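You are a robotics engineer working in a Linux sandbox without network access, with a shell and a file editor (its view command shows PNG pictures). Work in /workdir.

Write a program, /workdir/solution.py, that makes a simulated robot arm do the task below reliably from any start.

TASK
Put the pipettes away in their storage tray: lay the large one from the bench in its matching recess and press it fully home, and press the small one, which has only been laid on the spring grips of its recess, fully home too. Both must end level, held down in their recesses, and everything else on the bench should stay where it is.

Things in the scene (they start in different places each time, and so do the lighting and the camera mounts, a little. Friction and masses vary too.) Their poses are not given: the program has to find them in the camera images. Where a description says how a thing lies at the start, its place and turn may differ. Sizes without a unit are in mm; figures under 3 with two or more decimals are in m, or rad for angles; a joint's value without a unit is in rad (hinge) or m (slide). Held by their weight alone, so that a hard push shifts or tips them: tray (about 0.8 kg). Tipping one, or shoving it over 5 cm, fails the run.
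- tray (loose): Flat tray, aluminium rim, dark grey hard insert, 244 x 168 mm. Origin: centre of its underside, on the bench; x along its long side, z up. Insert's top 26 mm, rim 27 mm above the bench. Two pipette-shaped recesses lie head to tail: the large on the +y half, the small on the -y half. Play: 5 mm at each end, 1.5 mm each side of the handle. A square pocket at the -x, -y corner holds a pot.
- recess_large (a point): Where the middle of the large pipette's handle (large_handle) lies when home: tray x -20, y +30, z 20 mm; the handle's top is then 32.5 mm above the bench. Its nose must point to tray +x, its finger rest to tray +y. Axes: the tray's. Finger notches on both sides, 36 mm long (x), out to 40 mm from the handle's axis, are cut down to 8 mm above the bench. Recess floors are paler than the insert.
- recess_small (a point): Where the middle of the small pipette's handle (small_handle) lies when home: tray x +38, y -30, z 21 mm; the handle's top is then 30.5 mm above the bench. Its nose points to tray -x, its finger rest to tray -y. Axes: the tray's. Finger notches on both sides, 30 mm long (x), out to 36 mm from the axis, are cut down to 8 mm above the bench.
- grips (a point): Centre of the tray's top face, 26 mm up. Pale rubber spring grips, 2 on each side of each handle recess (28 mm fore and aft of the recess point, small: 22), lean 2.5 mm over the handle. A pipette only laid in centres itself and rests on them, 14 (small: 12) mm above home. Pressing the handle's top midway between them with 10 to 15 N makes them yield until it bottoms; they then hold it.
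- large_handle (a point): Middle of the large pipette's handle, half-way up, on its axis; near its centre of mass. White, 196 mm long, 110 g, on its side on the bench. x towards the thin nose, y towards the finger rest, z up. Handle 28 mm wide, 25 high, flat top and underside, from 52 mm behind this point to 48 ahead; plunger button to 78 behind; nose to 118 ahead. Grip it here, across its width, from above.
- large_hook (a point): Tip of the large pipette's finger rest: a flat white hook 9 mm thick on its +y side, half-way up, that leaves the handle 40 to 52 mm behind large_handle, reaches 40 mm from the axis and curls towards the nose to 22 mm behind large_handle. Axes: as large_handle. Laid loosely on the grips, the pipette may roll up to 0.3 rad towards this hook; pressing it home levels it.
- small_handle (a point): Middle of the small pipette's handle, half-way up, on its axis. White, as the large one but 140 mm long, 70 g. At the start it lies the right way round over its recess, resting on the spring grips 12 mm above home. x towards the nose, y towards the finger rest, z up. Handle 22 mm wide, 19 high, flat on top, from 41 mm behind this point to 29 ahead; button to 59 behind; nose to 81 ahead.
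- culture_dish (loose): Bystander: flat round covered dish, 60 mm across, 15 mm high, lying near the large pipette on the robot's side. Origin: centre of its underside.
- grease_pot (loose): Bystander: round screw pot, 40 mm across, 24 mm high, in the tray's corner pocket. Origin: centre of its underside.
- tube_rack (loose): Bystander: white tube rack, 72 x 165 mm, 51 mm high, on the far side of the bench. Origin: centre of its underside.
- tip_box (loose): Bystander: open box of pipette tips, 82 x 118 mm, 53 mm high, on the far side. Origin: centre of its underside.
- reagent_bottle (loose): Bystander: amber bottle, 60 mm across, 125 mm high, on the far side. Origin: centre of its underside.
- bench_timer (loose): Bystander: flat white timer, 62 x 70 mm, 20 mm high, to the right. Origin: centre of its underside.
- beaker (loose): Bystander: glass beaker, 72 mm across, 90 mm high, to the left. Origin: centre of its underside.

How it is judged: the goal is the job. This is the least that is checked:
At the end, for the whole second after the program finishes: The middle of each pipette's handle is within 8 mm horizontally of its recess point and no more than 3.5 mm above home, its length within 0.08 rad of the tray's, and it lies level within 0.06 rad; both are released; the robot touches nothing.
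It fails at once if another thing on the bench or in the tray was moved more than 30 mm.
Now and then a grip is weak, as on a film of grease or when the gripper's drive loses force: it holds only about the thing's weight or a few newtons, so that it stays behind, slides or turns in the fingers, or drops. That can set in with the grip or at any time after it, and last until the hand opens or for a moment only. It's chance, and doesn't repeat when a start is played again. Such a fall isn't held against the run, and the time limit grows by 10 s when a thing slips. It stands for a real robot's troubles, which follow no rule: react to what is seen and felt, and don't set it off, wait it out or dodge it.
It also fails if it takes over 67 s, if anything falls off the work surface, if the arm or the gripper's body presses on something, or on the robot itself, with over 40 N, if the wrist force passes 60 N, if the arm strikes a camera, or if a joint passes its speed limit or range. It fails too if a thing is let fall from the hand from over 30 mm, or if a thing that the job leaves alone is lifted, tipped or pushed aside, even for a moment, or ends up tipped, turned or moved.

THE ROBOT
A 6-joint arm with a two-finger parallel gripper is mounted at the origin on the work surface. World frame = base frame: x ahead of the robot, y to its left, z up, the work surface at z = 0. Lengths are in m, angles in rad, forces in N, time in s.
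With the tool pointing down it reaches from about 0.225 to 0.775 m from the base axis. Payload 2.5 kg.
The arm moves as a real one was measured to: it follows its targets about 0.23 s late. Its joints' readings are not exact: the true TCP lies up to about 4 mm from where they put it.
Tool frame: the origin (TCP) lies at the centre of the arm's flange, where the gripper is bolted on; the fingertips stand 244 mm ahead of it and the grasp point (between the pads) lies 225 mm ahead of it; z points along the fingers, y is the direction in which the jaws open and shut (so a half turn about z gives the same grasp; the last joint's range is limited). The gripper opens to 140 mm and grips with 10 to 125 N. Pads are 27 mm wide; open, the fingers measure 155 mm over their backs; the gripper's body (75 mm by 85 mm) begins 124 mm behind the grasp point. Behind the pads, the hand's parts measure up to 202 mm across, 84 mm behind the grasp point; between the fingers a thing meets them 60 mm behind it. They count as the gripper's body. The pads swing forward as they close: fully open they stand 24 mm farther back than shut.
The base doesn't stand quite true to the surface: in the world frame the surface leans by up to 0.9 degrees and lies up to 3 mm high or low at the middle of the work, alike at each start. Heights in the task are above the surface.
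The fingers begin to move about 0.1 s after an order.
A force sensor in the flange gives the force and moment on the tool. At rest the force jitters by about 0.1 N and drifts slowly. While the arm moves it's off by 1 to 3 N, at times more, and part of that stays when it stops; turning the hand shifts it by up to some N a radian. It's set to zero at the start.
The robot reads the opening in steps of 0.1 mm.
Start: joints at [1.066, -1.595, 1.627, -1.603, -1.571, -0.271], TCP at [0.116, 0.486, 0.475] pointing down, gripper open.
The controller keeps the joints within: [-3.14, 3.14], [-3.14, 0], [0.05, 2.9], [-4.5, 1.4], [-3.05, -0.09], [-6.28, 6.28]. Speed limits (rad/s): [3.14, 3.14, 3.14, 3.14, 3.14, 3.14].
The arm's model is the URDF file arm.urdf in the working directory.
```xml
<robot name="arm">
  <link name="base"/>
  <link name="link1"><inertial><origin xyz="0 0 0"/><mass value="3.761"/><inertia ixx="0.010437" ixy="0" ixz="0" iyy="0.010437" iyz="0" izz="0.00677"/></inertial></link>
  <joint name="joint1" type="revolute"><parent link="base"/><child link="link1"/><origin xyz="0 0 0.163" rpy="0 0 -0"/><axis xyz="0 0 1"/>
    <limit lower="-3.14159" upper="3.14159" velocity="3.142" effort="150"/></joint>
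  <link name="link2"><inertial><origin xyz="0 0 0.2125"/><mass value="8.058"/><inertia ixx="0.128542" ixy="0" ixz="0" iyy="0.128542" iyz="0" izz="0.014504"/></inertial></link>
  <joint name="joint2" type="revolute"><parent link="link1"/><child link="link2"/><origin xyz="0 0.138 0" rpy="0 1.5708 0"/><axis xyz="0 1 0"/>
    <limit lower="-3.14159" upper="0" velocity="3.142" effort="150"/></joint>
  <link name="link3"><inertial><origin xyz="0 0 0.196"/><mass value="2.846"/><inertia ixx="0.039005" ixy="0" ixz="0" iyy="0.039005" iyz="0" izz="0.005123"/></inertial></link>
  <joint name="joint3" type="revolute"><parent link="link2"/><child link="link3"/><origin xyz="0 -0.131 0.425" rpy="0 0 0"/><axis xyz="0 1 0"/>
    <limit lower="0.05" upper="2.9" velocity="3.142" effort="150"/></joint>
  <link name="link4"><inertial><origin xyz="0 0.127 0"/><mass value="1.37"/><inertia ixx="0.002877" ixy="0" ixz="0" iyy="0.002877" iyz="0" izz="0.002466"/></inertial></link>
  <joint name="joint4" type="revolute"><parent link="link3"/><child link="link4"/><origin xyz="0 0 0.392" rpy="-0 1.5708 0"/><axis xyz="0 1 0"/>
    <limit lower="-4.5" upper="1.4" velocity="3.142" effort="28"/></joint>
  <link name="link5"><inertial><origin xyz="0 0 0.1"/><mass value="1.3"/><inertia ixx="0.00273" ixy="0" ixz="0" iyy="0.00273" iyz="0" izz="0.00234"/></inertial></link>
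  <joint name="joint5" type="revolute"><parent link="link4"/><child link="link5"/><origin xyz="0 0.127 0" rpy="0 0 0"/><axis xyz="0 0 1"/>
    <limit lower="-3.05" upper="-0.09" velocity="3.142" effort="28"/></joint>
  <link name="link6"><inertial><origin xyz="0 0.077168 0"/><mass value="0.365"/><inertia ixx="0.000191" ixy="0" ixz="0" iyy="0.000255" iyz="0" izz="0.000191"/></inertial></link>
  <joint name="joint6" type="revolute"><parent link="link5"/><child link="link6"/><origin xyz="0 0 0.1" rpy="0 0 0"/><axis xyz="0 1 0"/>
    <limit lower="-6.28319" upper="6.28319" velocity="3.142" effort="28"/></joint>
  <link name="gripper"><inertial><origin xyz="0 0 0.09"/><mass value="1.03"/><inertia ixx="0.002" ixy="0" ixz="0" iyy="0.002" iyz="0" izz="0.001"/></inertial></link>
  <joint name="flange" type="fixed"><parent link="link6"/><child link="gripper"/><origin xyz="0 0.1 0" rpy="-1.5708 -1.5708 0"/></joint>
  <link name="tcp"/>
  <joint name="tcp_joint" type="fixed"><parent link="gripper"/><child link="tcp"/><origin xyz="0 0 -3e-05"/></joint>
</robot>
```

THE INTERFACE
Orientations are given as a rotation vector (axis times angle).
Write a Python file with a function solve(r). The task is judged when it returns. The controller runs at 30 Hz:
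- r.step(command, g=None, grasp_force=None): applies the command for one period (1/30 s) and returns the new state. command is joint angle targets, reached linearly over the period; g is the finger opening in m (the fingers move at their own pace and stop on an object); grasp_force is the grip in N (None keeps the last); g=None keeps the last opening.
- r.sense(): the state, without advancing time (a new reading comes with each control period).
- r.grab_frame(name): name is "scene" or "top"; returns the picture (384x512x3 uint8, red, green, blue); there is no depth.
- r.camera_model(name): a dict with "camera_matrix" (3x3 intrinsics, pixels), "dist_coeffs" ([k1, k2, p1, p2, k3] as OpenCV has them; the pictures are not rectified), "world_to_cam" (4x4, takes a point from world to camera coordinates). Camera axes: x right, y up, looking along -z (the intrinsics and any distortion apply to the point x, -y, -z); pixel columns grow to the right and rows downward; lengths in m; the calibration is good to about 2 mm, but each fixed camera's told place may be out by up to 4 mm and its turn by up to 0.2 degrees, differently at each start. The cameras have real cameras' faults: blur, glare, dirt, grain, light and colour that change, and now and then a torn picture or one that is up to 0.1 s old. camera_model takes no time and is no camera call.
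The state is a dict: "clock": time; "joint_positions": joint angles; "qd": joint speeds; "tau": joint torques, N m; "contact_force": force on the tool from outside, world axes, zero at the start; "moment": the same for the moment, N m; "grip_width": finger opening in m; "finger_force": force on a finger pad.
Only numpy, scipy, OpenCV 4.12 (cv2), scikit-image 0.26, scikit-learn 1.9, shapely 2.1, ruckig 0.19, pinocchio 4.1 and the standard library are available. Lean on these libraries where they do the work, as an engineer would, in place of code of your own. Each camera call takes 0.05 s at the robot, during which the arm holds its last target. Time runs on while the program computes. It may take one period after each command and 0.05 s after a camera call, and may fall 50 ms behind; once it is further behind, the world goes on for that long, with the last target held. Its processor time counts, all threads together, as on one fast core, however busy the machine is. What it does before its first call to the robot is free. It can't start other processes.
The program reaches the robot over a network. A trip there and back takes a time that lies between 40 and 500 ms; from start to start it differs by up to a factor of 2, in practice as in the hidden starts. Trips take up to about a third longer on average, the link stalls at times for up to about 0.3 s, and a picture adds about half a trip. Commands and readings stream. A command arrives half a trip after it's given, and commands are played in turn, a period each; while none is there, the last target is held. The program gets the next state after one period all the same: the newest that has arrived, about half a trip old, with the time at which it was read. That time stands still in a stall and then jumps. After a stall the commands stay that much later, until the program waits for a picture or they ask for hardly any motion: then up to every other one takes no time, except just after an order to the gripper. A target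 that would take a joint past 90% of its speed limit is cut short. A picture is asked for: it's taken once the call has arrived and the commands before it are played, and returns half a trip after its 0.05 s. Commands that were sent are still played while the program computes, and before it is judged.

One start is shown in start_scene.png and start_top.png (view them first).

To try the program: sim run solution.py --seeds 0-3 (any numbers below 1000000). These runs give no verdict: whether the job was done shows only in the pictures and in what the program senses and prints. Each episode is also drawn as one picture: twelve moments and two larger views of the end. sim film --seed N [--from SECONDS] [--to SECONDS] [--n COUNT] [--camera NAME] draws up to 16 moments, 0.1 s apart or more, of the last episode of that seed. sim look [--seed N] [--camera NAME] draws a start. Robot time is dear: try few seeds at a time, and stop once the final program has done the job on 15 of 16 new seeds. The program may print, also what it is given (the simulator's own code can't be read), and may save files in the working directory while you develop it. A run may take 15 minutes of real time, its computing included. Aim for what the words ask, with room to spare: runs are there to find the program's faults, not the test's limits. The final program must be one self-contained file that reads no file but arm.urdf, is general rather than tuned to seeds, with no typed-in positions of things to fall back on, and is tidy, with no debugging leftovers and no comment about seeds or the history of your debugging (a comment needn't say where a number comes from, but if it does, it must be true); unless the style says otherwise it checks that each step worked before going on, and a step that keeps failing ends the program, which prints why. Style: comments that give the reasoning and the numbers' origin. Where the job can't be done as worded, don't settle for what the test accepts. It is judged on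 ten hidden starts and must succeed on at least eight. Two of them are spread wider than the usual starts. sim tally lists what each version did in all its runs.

```bash
cd /workdir; ls -la; sim --help; nproc; python -V
```

View /workdir/start_scene.png

View /workdir/start_top.png

```text
total 428
drwxr-xr-x  3 agent agent   4096 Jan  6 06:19 .
drwxr-xr-x 23 root  root    4096 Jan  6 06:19 ..
-rw-r--r--  1 agent agent   2853 Jan  1  1970 arm.urdf
drwxr-xr-x  2 agent agent   4096 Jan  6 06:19 pics
-rw-r--r--  1 agent agent 247915 Jan  1  1970 start_scene.png
-rw-r--r--  1 agent agent 170541 Jan  1  1970 start_top.png
usage: sim [-h] {run,look,film,tally} ...

positional arguments:
  {run,look,film,tally}

options:
  -h, --help            show this help message and exit
4
Python 3.13.15
```

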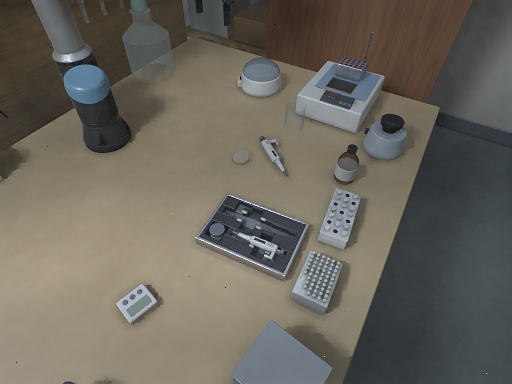

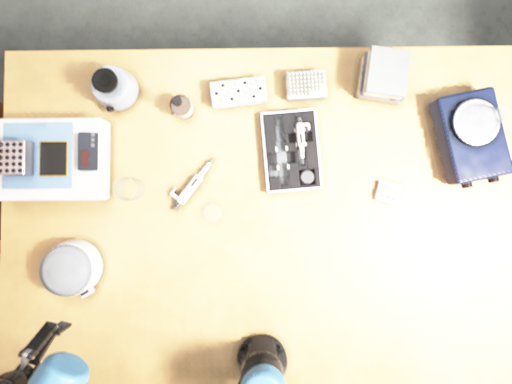

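```bash
cd /workdir; for c in run look film tally; do sim $c --help; done; ls pics; python -c "
import cv2
a=cv2.imread('start_top.png')[90:240,150:350];b=cv2.imread('start_scene.png')[125:290,180:380]
import numpy as np
cv2.imwrite('/tmp/z.png',np.vstack([cv2.resize(x,None,fx=5,fy=5,interpolation=cv2.INTER_CUBIC) for x in (a,b)]))"; python -c "import matplotlib; print(matplotlib.__version__)"
```

View /tmp/z.png

```text
usage: sim run [-h] [--seeds SEEDS] [--film] program

positional arguments:
  program

options:
  -h, --help     show this help message and exit
  --seeds SEEDS
  --film
usage: sim look [-h] [--seed SEED] [--camera CAMERA]

options:
  -h, --help       show this help message and exit
  --seed SEED
  --camera CAMERA
usage: sim film [-h] [--seed SEED] [--from START] [--to STOP] [--n N]
                [--camera CAMERA]

options:
  -h, --help       show this help message and exit
  --seed SEED
  --from START
  --to STOP
  --n N
  --camera CAMERA
usage: sim tally [-h] [program]

positional arguments:
  program

options:
  -h, --help  show this help message and exit
Traceback (most recent call last):
  File "<string>", line 1, in <module>
    import matplotlib; print(matplotlib.__version__)
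    ^^^^^^^^^^^^^^^^^
ModuleNotFoundError: No module named 'matplotlib'
```

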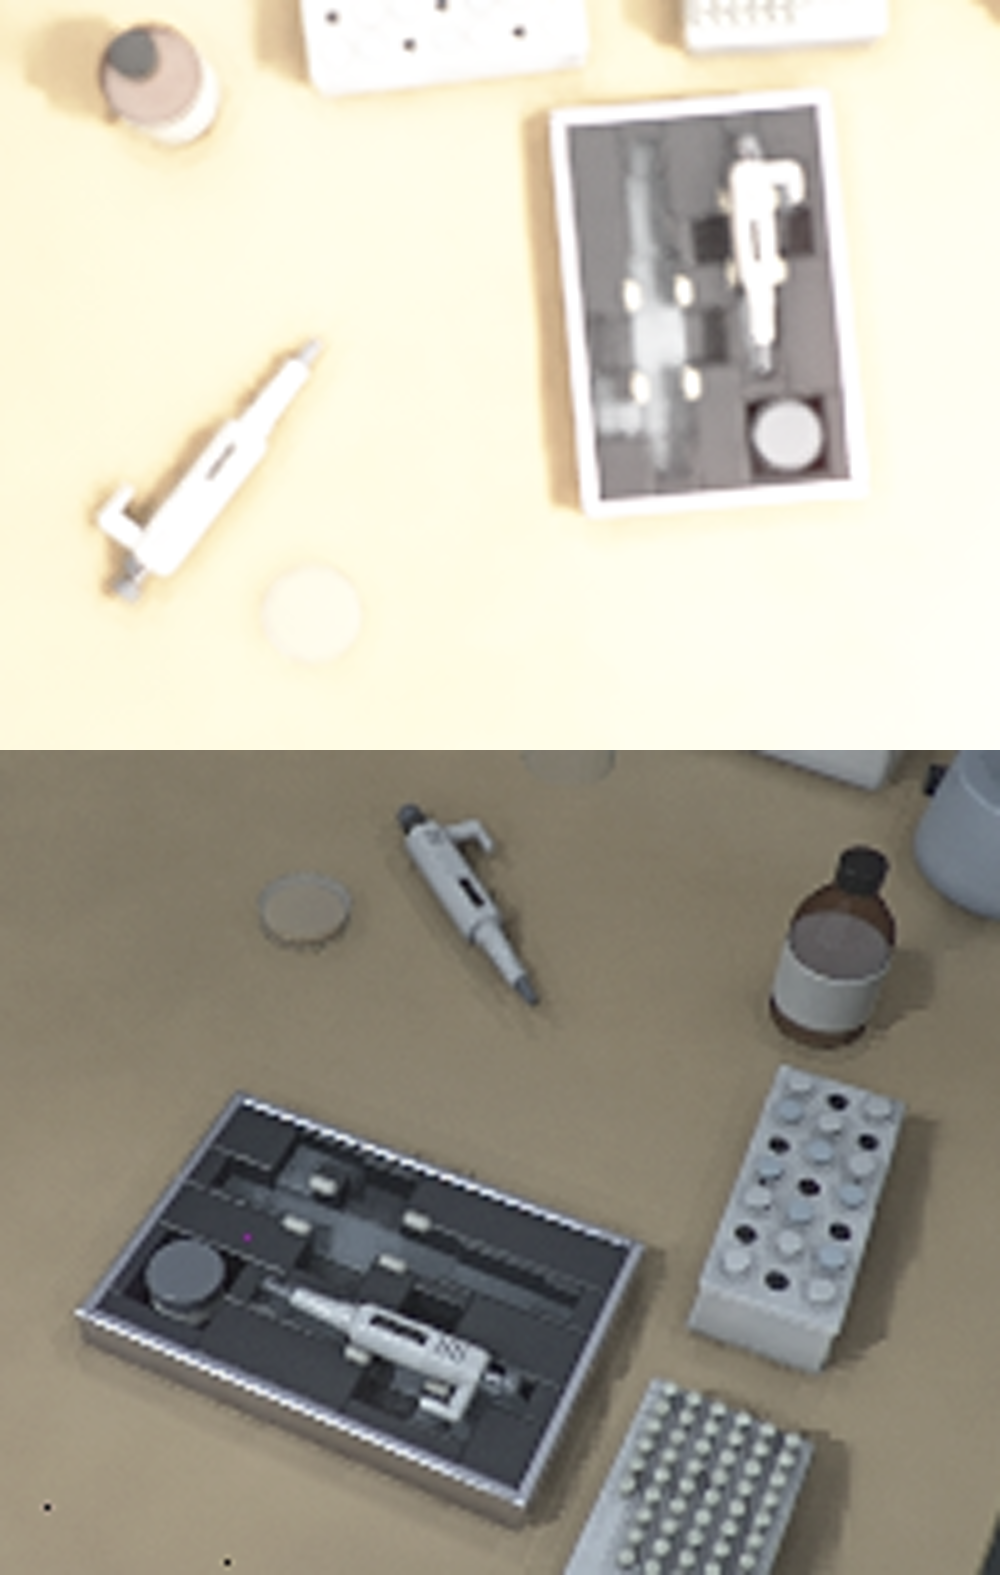

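```bash
cd /workdir; for s in 0 1 2 3; do sim look --seed $s; done; sim look --seed 0 --camera top; ls pics; python -c "
import cv2,glob
for f in glob.glob('pics/*'): print(f,cv2.imread(f).shape)"
```

```text
picture: /workdir/pics/look_1.png
picture: /workdir/pics/look_2.png
picture: /workdir/pics/look_3.png
picture: /workdir/pics/look_4.png
picture: /workdir/pics/look_5.png
look_1.png
look_2.png
look_3.png
look_4.png
look_5.png
pics/look_5.png (384, 512, 3)
pics/look_4.png (384, 512, 3)
pics/look_3.png (384, 512, 3)
pics/look_1.png (384, 512, 3)
pics/look_2.png (384, 512, 3)
```

```bash
cd /workdir; mkdir -p looks; for s in $(seq 0 11); do for c in scene top; do f=$(sim look --seed $s --camera $c | awk '{print $2}'); mv $f looks/${c}_$s.png; done; done; python -c "
import cv2,numpy as np
for c in ['scene','top']:
  I=[cv2.imread(f'looks/{c}_{s}.png') for s in range(12)]
  cv2.imwrite(f'/tmp/{c}.png',np.vstack([np.hstack(I[i:i+3]) for i in range(0,12,3)]))"; sim tally
```

View /tmp/top.png

View /tmp/scene.png

```text
no runs yet
```

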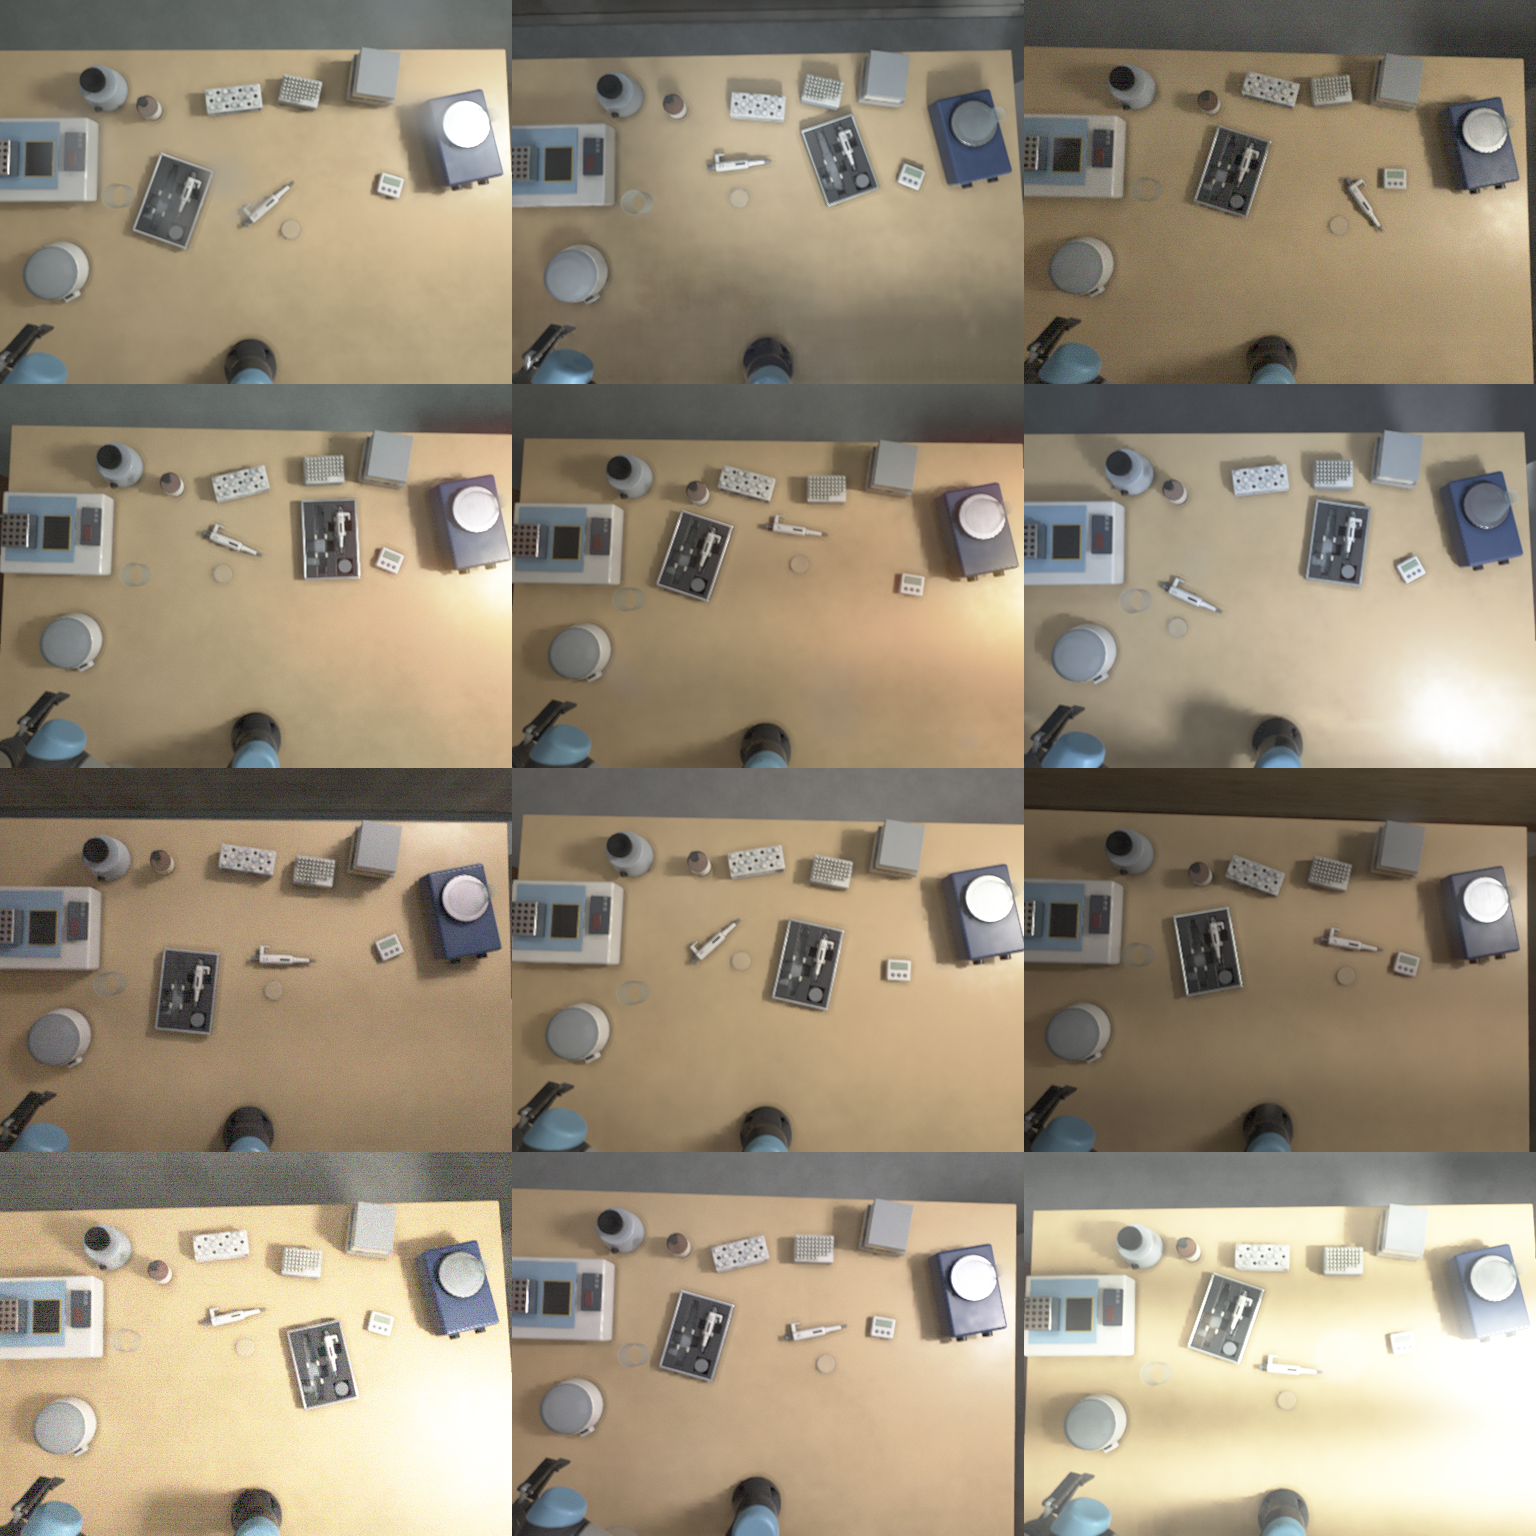

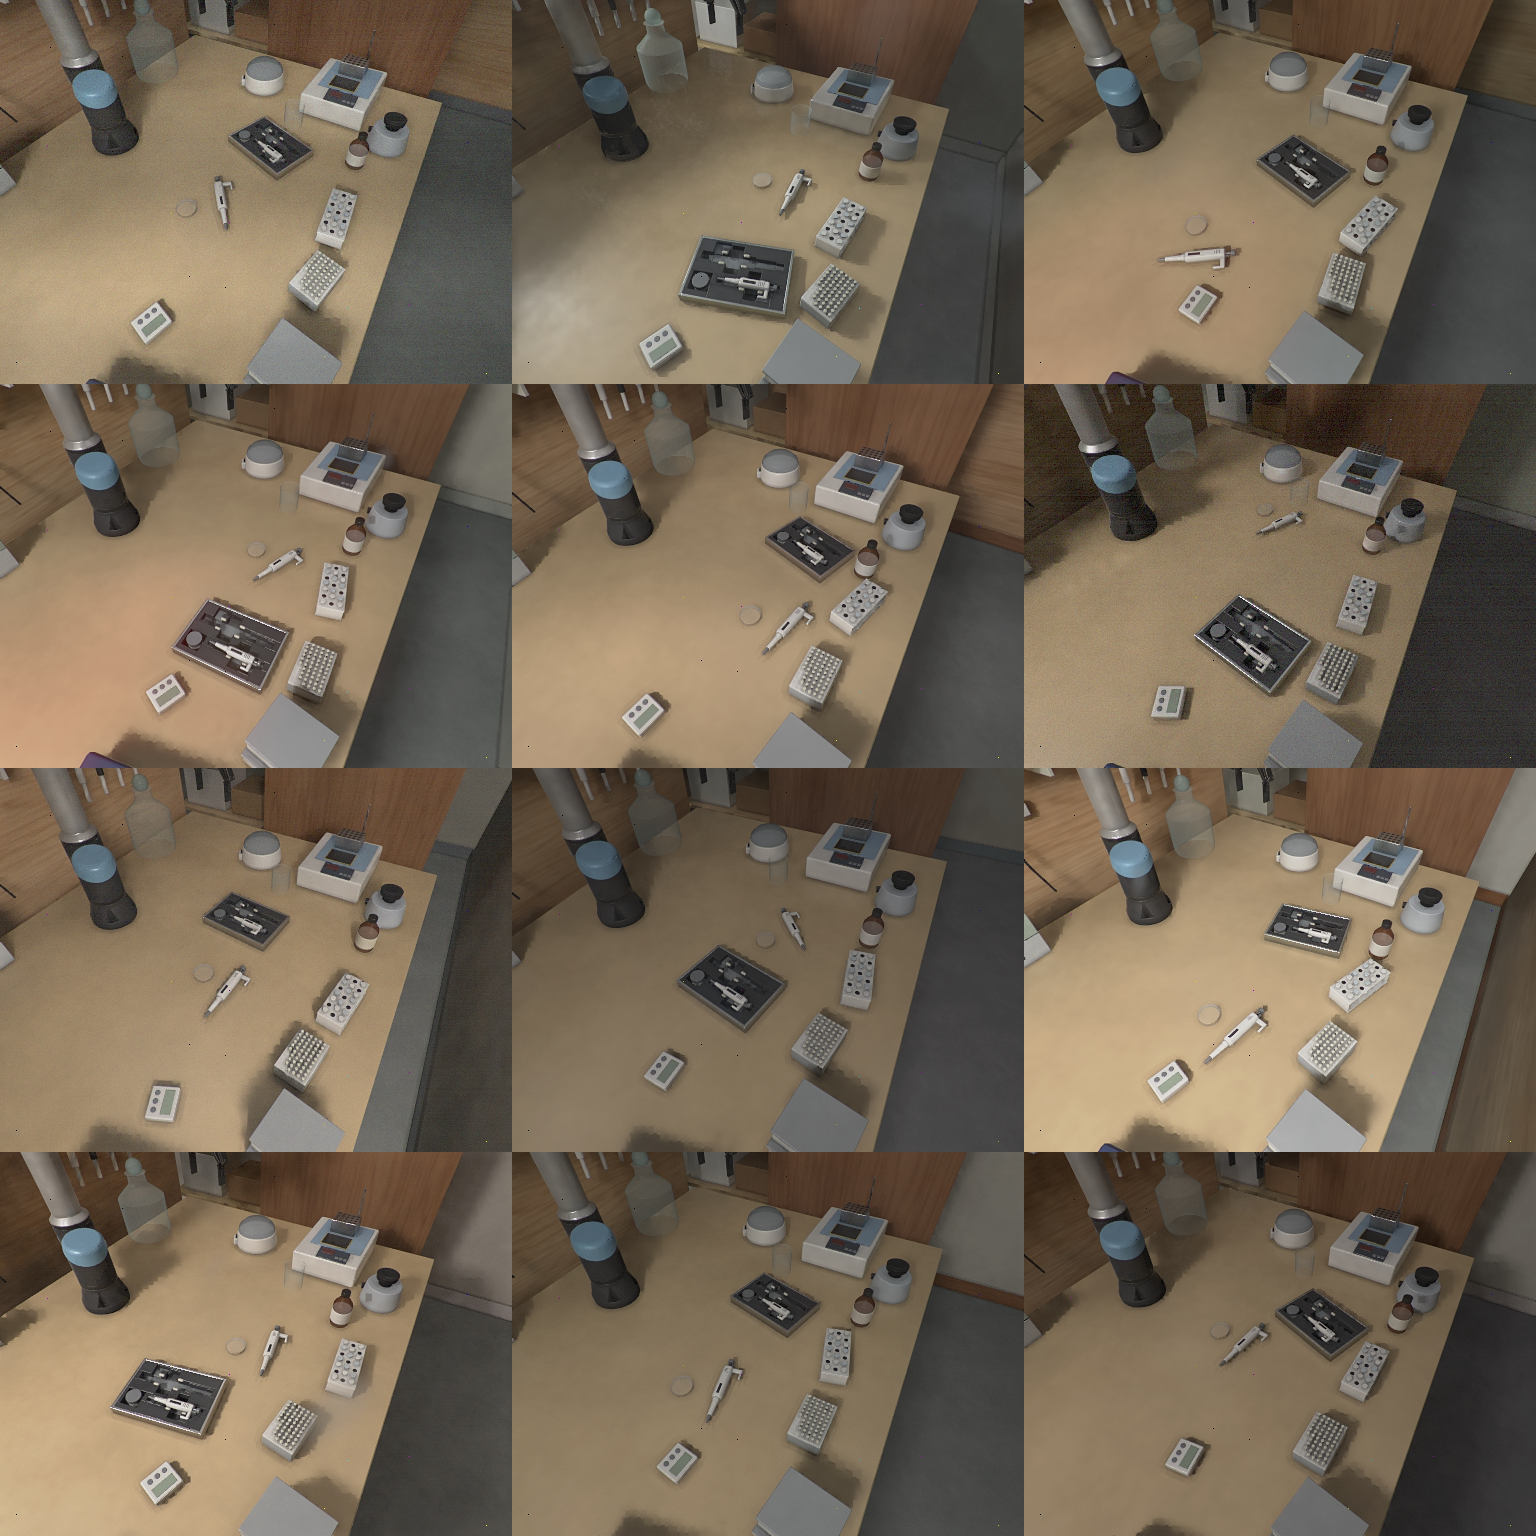

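```bash
cd /workdir; mkdir -p data dev; cat > dev/collect.py <<'E'
import numpy as np, pickle, time, os
def solve(r):
    s=r.sense(); print(s)
    D={'cam':{n:r.camera_model(n) for n in('top','scene')},'fr':{'top':[],'scene':[]}}
    for i in range(3):
        for n in('top','scene'):
            D['fr'][n].append(r.grab_frame(n)); print(round(r.sense()['clock'],3),end=' ')
    print(D['cam'])
    k=len(os.listdir('data')); pickle.dump(D,open(f'data/start_{time.time_ns()}.pkl','wb'))
E
time sim run dev/collect.py --seeds 0-5; ls data pics
```

```text
seed 0: ran (2.22 s)
  peaks (forces smoothed over 0.04 s; joint_speed as a share of its limit): {'wrist_N': 0.02, 'joint_speed': 0.0}
  printed:
    {'clock': 0.0, 'joint_positions': array([ 1.065696, -1.5945  ,  1.6272  , -1.6035  , -1.5708  , -0.271308]), 'qd': array([ 0.00164161, -0.0007331 , -0.00321179, -0.00173819, -0.00304364,
           -0.0001974 ]), 'tau': array([ 2.65522145e-01, -2.26126678e+01, -2.36966653e+01, -2.63500522e+00,
            1.82281906e-02,  2.44400478e-03]), 'contact_force': array([0., 0., 0.]), 'moment': array([-6.17132682e-05, -8.68325400e-04,  5.25259065e-04]), 'finger_force': 0.0, 'grip_width': 0.139986}
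    0.108 0.267 0.433 0.583 0.717 0.883 {'top': {'camera_matrix': array([[391.672,   0.   , 253.028],
           [  0.   , 391.672, 173.652],
           [  0.   ,   0.   ,   1.   ]]), 'dist_coeffs': array([0., 0., 0., 0., 0.]), 'world_to_cam': array([[-0.00597074, -0.99996706,  0.0054972 , -0.00612796],
           [ 0.99672509, -0.00550788,  0.0806769 , -0.56320992],
           [-0.08064397,  0.00596089,  0.99672515, -1.14764008],
           [ 0.        ,  0.        ,  0.        ,  1.        ]])}, 'scene': {'camera_matrix': array([[329.744,   0.   , 255.5  ],
           [  0.   , 329.744, 191.5  ],
           [  0.   ,   0.   ,   1.   ]]), 'dist_coeffs': array([-0.,  0.,  0.,  0.,  0.]), 'world_to_cam': array([[ 0.87315238,  0.48739121,  0.00739772, -0.48243919],
           [-0.37699912,  0.66561107,  0.64407574,  0.17504621],
           [ 0.30899285, -0.5651652 ,  0.76492595, -1.14868103],
           [ 0.        ,  0.        ,  0.        ,  1.        ]])}}
seed 1: ran (2.34 s)
  peaks (forces smoothed over 0.04 s; joint_speed as a share of its limit): {'wrist_N': 0.02, 'joint_speed': 0.0}
  printed:
    {'clock': 0.0, 'joint_positions': array([ 1.065696, -1.5945  ,  1.6272  , -1.6035  , -1.5708  , -0.271296]), 'qd': array([-0.00054668,  0.00080949, -0.00274506, -0.00055287,  0.0030457 ,
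            0.00256372]), 'tau': array([ 2.66842773e-01, -2.26206536e+01, -2.36936512e+01, -2.63410082e+00,
            2.49578169e-02,  5.67918220e-03]), 'contact_force': array([0., 0., 0.]), 'moment': array([0.01006439, 0.0067092 , 0.00379237]), 'finger_force': 0.0, 'grip_width': 0.139986}
    0.133 0.3 0.475 0.642 0.817 0.992 {'top': {'camera_matrix': array([[391.672,   0.   , 253.028],
           [  0.   , 391.672, 173.652],
           [  0.   ,   0.   ,   1.   ]]), 'dist_coeffs': array([0., 0., 0., 0., 0.]), 'world_to_cam': array([[-0.02021534, -0.99979358,  0.00203545,  0.0142025 ],
           [ 0.99570704, -0.0199487 ,  0.09038553, -0.5609593 ],
           [-0.09032627,  0.00385388,  0.99590477, -1.1659211 ],
           [ 0.        ,  0.        ,  0.        ,  1.        ]])}, 'scene': {'camera_matrix': array([[329.744,   0.   , 255.5  ],
           [  0.   , 329.744, 191.5  ],
           [  0.   ,   0.   ,   1.   ]]), 'dist_coeffs': array([-0.,  0.,  0.,  0.,  0.]), 'world_to_cam': array([[ 0.8796732 ,  0.47539395,  0.01325321, -0.48981593],
           [-0.35655929,  0.64082718,  0.67985734,  0.1568615 ],
           [ 0.31470705, -0.60277784,  0.73322463, -1.1364421 ],
           [ 0.        ,  0.        ,  0.        ,  1.        ]])}}
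seed 2: ran (2.15 s)
  peaks (forces smoothed over 0.04 s; joint_speed as a share of its limit): {'wrist_N': 0.02, 'joint_speed': 0.0}
  printed:
    {'clock': 0.0, 'joint_positions': array([ 1.065708, -1.5945  ,  1.6272  , -1.6035  , -1.5708  , -0.271296]), 'qd': array([-0.0009413 , -0.00116623,  0.0019695 ,  0.00072057,  0.00151237,
           -0.00252424]), 'tau': array([ 2.65544022e-01, -2.26260218e+01, -2.36969033e+01, -2.63512663e+00,
            1.87807832e-02, -4.37877864e-03]), 'contact_force': array([0., 0., 0.]), 'moment': array([-0.0001545 ,  0.00146214,  0.00110259]), 'finger_force': 0.0, 'grip_width': 0.139986}
    0.208 0.333 0.458 0.583 0.7 0.825 {'top': {'camera_matrix': array([[391.672,   0.   , 253.028],
           [  0.   , 391.672, 173.652],
           [  0.   ,   0.   ,   1.   ]]), 'dist_coeffs': array([0., 0., 0., 0., 0.]), 'world_to_cam': array([[ 0.01464374, -0.99945192,  0.02968887, -0.01744205],
           [ 0.99627082,  0.01710923,  0.08456787, -0.56462259],
           [-0.08502947,  0.02833977,  0.99597532, -1.17137878],
           [ 0.        ,  0.        ,  0.        ,  1.        ]])}, 'scene': {'camera_matrix': array([[329.744,   0.   , 255.5  ],
           [  0.   , 329.744, 191.5  ],
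           [  0.   ,   0.   ,   1.   ]]), 'dist_coeffs': array([-0.,  0.,  0.,  0.,  0.]), 'world_to_cam': array([[ 0.87139492,  0.49048693, -0.00966808, -0.48599897],
           [-0.37106247,  0.67186183,  0.641026  ,  0.18786405],
           [ 0.32091049, -0.55499933,  0.76745827, -1.14995162],
           [ 0.        ,  0.        ,  0.        ,  1.        ]])}}
seed 3: ran (2.33 s)
  peaks (forces smoothed over 0.04 s; joint_speed as a share of its limit): {'wrist_N': 0.02, 'joint_speed': 0.0}
  printed:
    {'clock': 0.0, 'joint_positions': array([ 1.065696, -1.5945  ,  1.6272  , -1.6035  , -1.5708  , -0.271296]), 'qd': array([-0.00146243,  0.00183275,  0.00030349,  0.00135049, -0.0010302 ,
           -0.00178112]), 'tau': array([ 2.60446936e-01, -2.26350409e+01, -2.36982753e+01, -2.62829430e+00,
            2.16545660e-02, -8.65314128e-04]), 'contact_force': array([0., 0., 0.]), 'moment': array([-0.00792313,  0.00124098,  0.00604   ]), 'finger_force': 0.0, 'grip_width': 0.139986}
    0.133 0.3 0.483 0.642 0.825 0.983 {'top': {'camera_matrix': array([[391.672,   0.   , 253.028],
           [  0.   , 391.672, 173.652],
           [  0.   ,   0.   ,   1.   ]]), 'dist_coeffs': array([0., 0., 0., 0., 0.]), 'world_to_cam': array([[ 0.02342299, -0.99970348, -0.00665659,  0.00544198],
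           [ 0.9981764 ,  0.02301563,  0.05580463, -0.54362963],
           [-0.05563488, -0.00795156,  0.99841952, -1.18795298],
           [ 0.        ,  0.        ,  0.        ,  1.        ]])}, 'scene': {'camera_matrix': array([[329.744,   0.   , 255.5  ],
           [  0.   , 329.744, 191.5  ],
           [  0.   ,   0.   ,   1.   ]]), 'dist_coeffs': array([-0.,  0.,  0.,  0.,  0.]), 'world_to_cam': array([[ 0.86947712,  0.49396106,  0.00346404, -0.48336941],
           [-0.37794566,  0.66071709,  0.64854453,  0.19143831],
           [ 0.31806699, -0.56520385,  0.76116884, -1.15751634],
           [ 0.        ,  0.        ,  0.        ,  1.        ]])}}
seed 4: ran (2.11 s)
  peaks (forces smoothed over 0.04 s; joint_speed as a share of its limit): {'wrist_N': 0.02, 'joint_speed': 0.0}
  printed:
    {'clock': 0.0, 'joint_positions': array([ 1.065696, -1.5945  ,  1.6272  , -1.6035  , -1.5708  , -0.271296]), 'qd': array([-0.00028665,  0.001001  , -0.00094291, -0.00183368, -0.00186561,
            0.00055533]), 'tau': array([ 2.64481957e-01, -2.26307470e+01, -2.36983025e+01, -2.63271158e+00,
            1.33344631e-02, -3.32453851e-03]), 'contact_force': array([0., 0., 0.]), 'moment': array([ 0.0014055 , -0.00262876,  0.01230129]), 'finger_force': 0.0, 'grip_width': 0.139986}
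    0.108 0.233 0.367 0.508 0.642 0.783 {'top': {'camera_matrix': array([[391.672,   0.   , 253.028],
           [  0.   , 391.672, 173.652],
           [  0.   ,   0.   ,   1.   ]]), 'dist_coeffs': array([0., 0., 0., 0., 0.]), 'world_to_cam': array([[ 0.01349844, -0.99984466, -0.01133323,  0.00235746],
           [ 0.99547941,  0.01237211,  0.09416832, -0.56653138],
           [-0.09401347, -0.01255312,  0.99549178, -1.16802077],
           [ 0.        ,  0.        ,  0.        ,  1.        ]])}, 'scene': {'camera_matrix': array([[329.744,   0.   , 255.5  ],
           [  0.   , 329.744, 191.5  ],
           [  0.   ,   0.   ,   1.   ]]), 'dist_coeffs': array([-0.,  0.,  0.,  0.,  0.]), 'world_to_cam': array([[ 0.85973856,  0.51073261, -0.00134171, -0.47348475],
           [-0.38050554,  0.64226956,  0.66536107,  0.15500649],
           [ 0.34068334, -0.57152604,  0.7465205 , -1.15224777],
           [ 0.        ,  0.        ,  0.        ,  1.        ]])}}
seed 5: ran (2.42 s)
  peaks (forces smoothed over 0.04 s; joint_speed as a share of its limit): {'wrist_N': 0.02, 'joint_speed': 0.0}
  printed:
    {'clock': 0.0, 'joint_positions': array([ 1.065696, -1.5945  ,  1.6272  , -1.6035  , -1.5708  , -0.271308]), 'qd': array([ 0.00091908,  0.00359135, -0.00158558, -0.00324555,  0.00057022,
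           -0.00024716]), 'tau': array([ 2.65084341e-01, -2.26419086e+01, -2.37044023e+01, -2.62990467e+00,
            1.16999514e-02,  2.84327195e-03]), 'contact_force': array([0., 0., 0.]), 'moment': array([-0.01183865, -0.00416378, -0.00101   ]), 'finger_force': 0.0, 'grip_width': 0.139986}
    0.117 0.467 0.625 0.783 0.925 1.083 {'top': {'camera_matrix': array([[391.672,   0.   , 253.028],
           [  0.   , 391.672, 173.652],
           [  0.   ,   0.   ,   1.   ]]), 'dist_coeffs': array([0., 0., 0., 0., 0.]), 'world_to_cam': array([[-0.01504867, -0.99967223,  0.0207118 ,  0.00200317],
           [ 0.99705577, -0.01344519,  0.0754918 , -0.55172698],
           [-0.07518858,  0.02178687,  0.9969313 , -1.16518155],
           [ 0.        ,  0.        ,  0.        ,  1.        ]])}, 'scene': {'camera_matrix': array([[329.744,   0.   , 255.5  ],
           [  0.   , 329.744, 191.5  ],
           [  0.   ,   0.   ,   1.   ]]), 'dist_coeffs': array([-0.,  0.,  0.,  0.,  0.]), 'world_to_cam': array([[ 0.87825074,  0.47775147,  0.02071668, -0.50020383],
           [-0.37167736,  0.65471391,  0.65818358,  0.17350649],
           [ 0.30088467, -0.58575014,  0.75257238, -1.14290891],
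           [ 0.        ,  0.        ,  0.        ,  1.        ]])}}
6 run
data:
start_1799216527844170190.pkl
start_1799216528358551333.pkl
start_1799216528390059735.pkl
start_1799216528499026967.pkl
start_1799216534117579704.pkl
start_1799216534497224366.pkl

pics:
look_1.png
look_2.png
look_3.png
look_4.png
look_5.png

real	0m19.085s
user	0m0.046s
sys	0m0.009s
```

```bash
cd /workdir; cat > dev/common.py <<'E'
import numpy as np, cv2, pickle, glob
def load(): return [pickle.load(open(f,'rb')) for f in sorted(glob.glob('/workdir/data/start_*.pkl'))]
def proj(c,P):
    T=c['world_to_cam'];K=c['camera_matrix']
    p=(P@T[:3,:3].T+T[:3,3])*[1,-1,-1]
    return p[...,:2]/p[...,2:]*K[0,0]+K[:2,2]
def ortho(c,img,x,y,yaw,z,hx,hy,res):
    u,v=np.meshgrid(np.arange(-hx,hx+1e-9,res),np.arange(hy,-hy-1e-9,-res))
    C,S=np.cos(yaw),np.sin(yaw)
    uv=proj(c,np.stack([x+C*u-S*v,y+S*u+C*v,0*u+z],-1)).astype('f4')
    return cv2.remap(img,uv[...,0],uv[...,1],cv2.INTER_CUBIC)
E
cd dev; python -c "
from common import *
R=[]
for D in load():
  print([ (np.linalg.inv(c['world_to_cam'])[:3,3]).round(3) for c in D['cam'].values()])
  R.append(np.hstack([ortho(D['cam'][n],np.mean(D['fr'][n],0).astype('u1'),.55,0,np.pi/2*3,.026,.5,.25,.00125) for n in ('top','scene')]))
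cv2.imwrite('/tmp/z.png',np.vstack(R[:4])[...,::-1])
"
```

View /tmp/z.png

```text
[array([0.476, 0.009, 1.216]), array([ 0.861, -0.542,  0.759])]
[array([0.463, 0.025, 1.215]), array([ 0.862, -0.526,  0.757])]
[array([0.454, 0.008, 1.212]), array([ 0.844, -0.553,  0.733])]
[array([ 0.469, -0.002,  1.189]), array([ 0.842, -0.531,  0.769])]
[array([ 0.454, -0.005,  1.216]), array([ 0.859, -0.516,  0.756])]
[array([0.463, 0.02 , 1.203]), array([ 0.848, -0.544,  0.756])]
```

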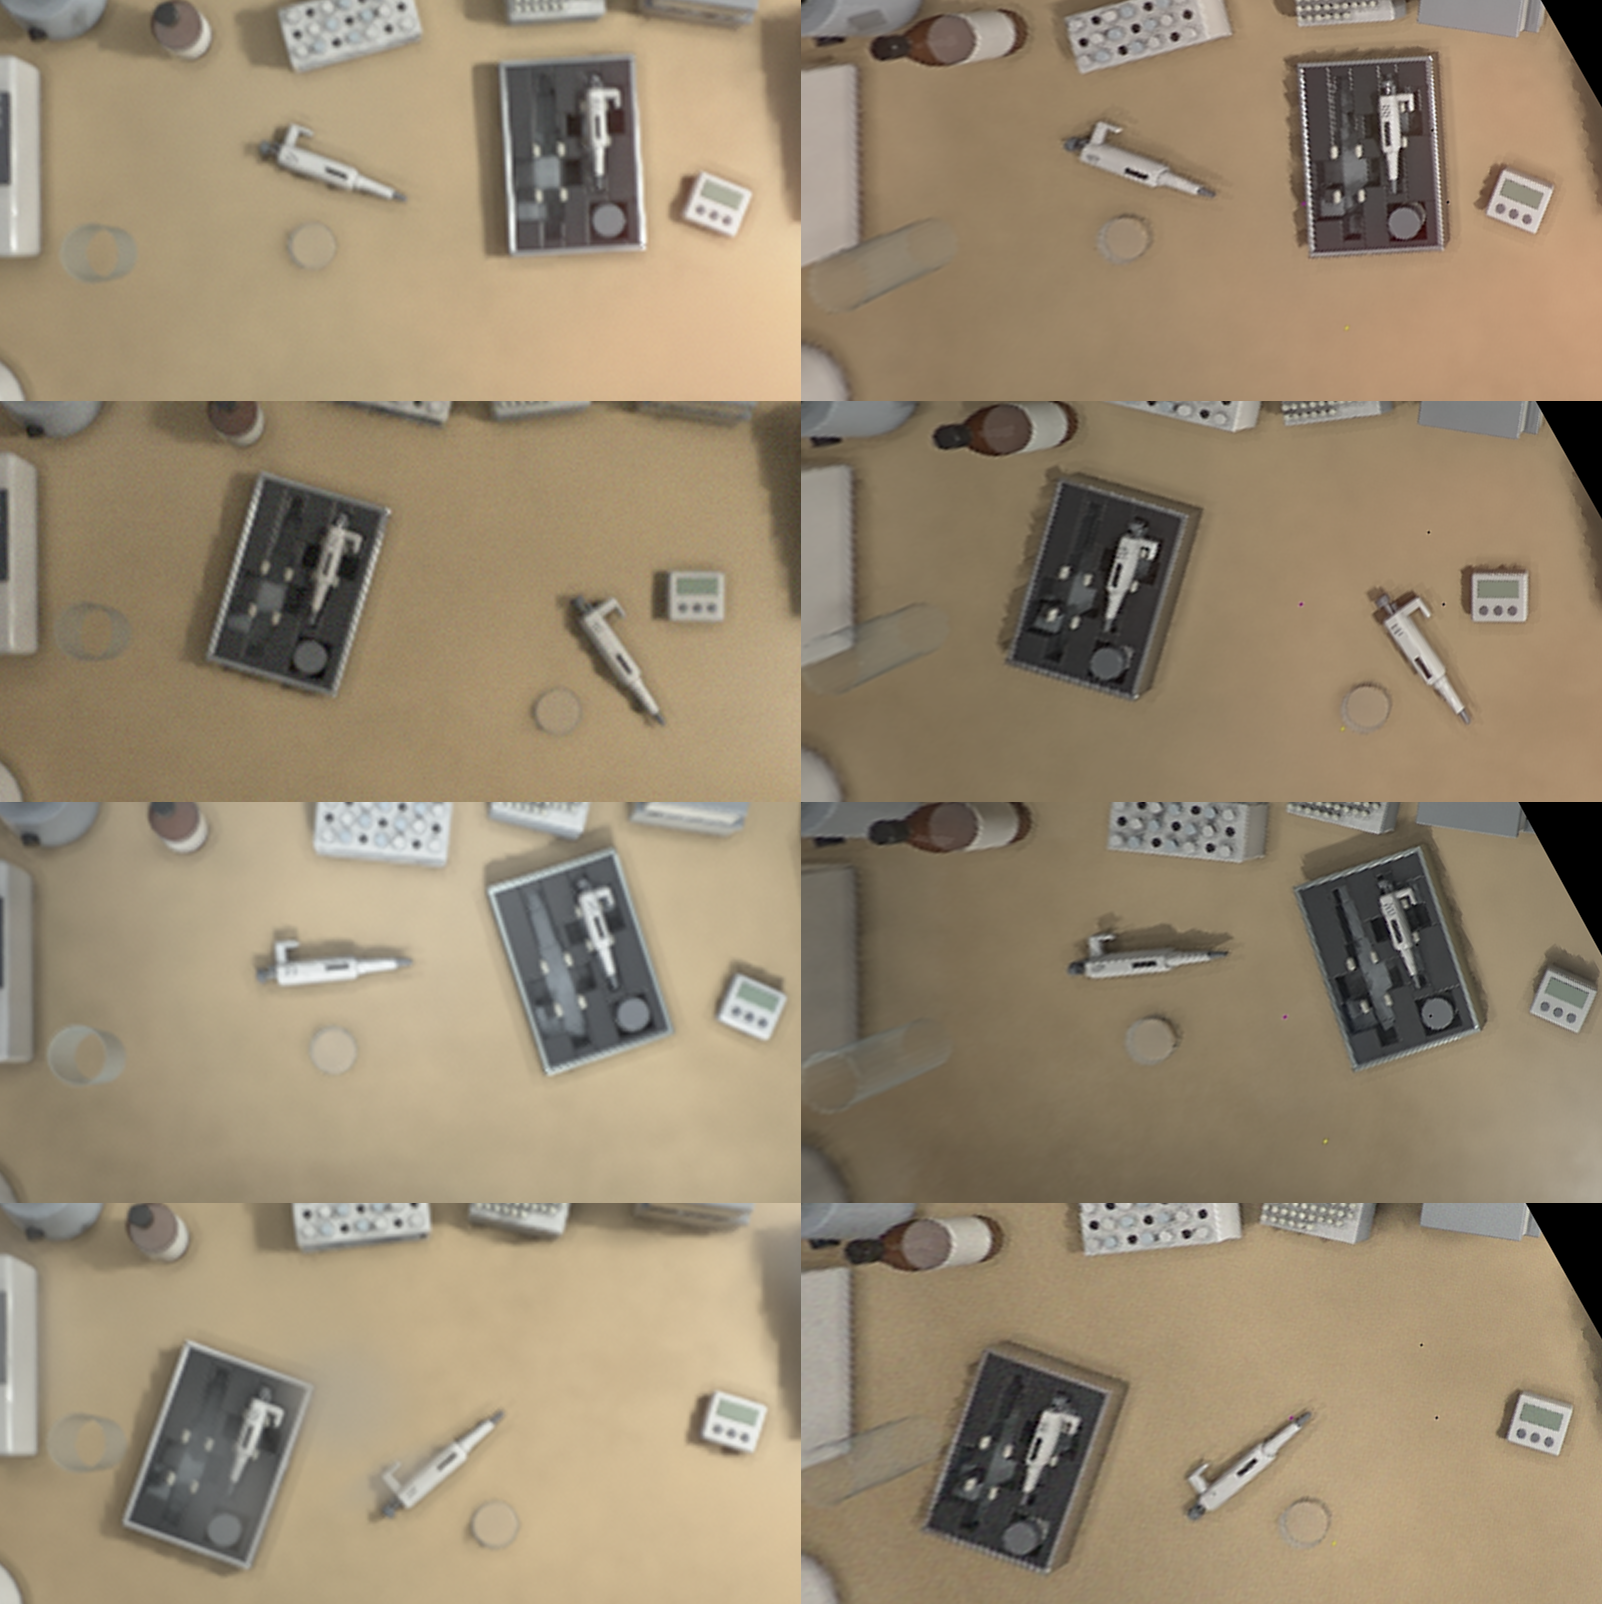

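```bash
cd /workdir/dev; cat > avg0.py <<'E'
from common import *
from scipy.optimize import minimize
Ds=load()
# rough poses from the picture above (ortho px -> world)
def w(u,v): return (.8-v*.00125, .5-u*.00125)
tr=[(573,157,0.02),(298,584-401,-.3),(580,961-802,.33),(218,1455-1203,-.33)]
R=[]
for D,t in zip(Ds,tr):
    x,y=w(*t[:2])
    R.append(np.hstack([ortho(D['cam'][n],np.mean(D['fr'][n],0).astype('u1'),x,y,t[2],.026,.14,.1,.0004) for n in ('top','scene')]))
cv2.imwrite('/tmp/z.png',np.vstack(R[:3])[...,::-1])
pp=[(320,168,-1.95),(612,647-401,-2.55),(322,967-802,-1.5),(432,1474-1203,-.87)]
R=[]
for D,t in zip(Ds,pp):
    x,y=w(*t[:2])
    R.append(np.hstack([ortho(D['cam'][n],np.mean(D['fr'][n],0).astype('u1'),x,y,t[2],.02,.14,.06,.0004) for n in ('top','scene')]))
cv2.imwrite('/tmp/z2.png',np.vstack(R)[...,::-1])
E
python avg0.py
```

View /tmp/z.png

View /tmp/z2.png

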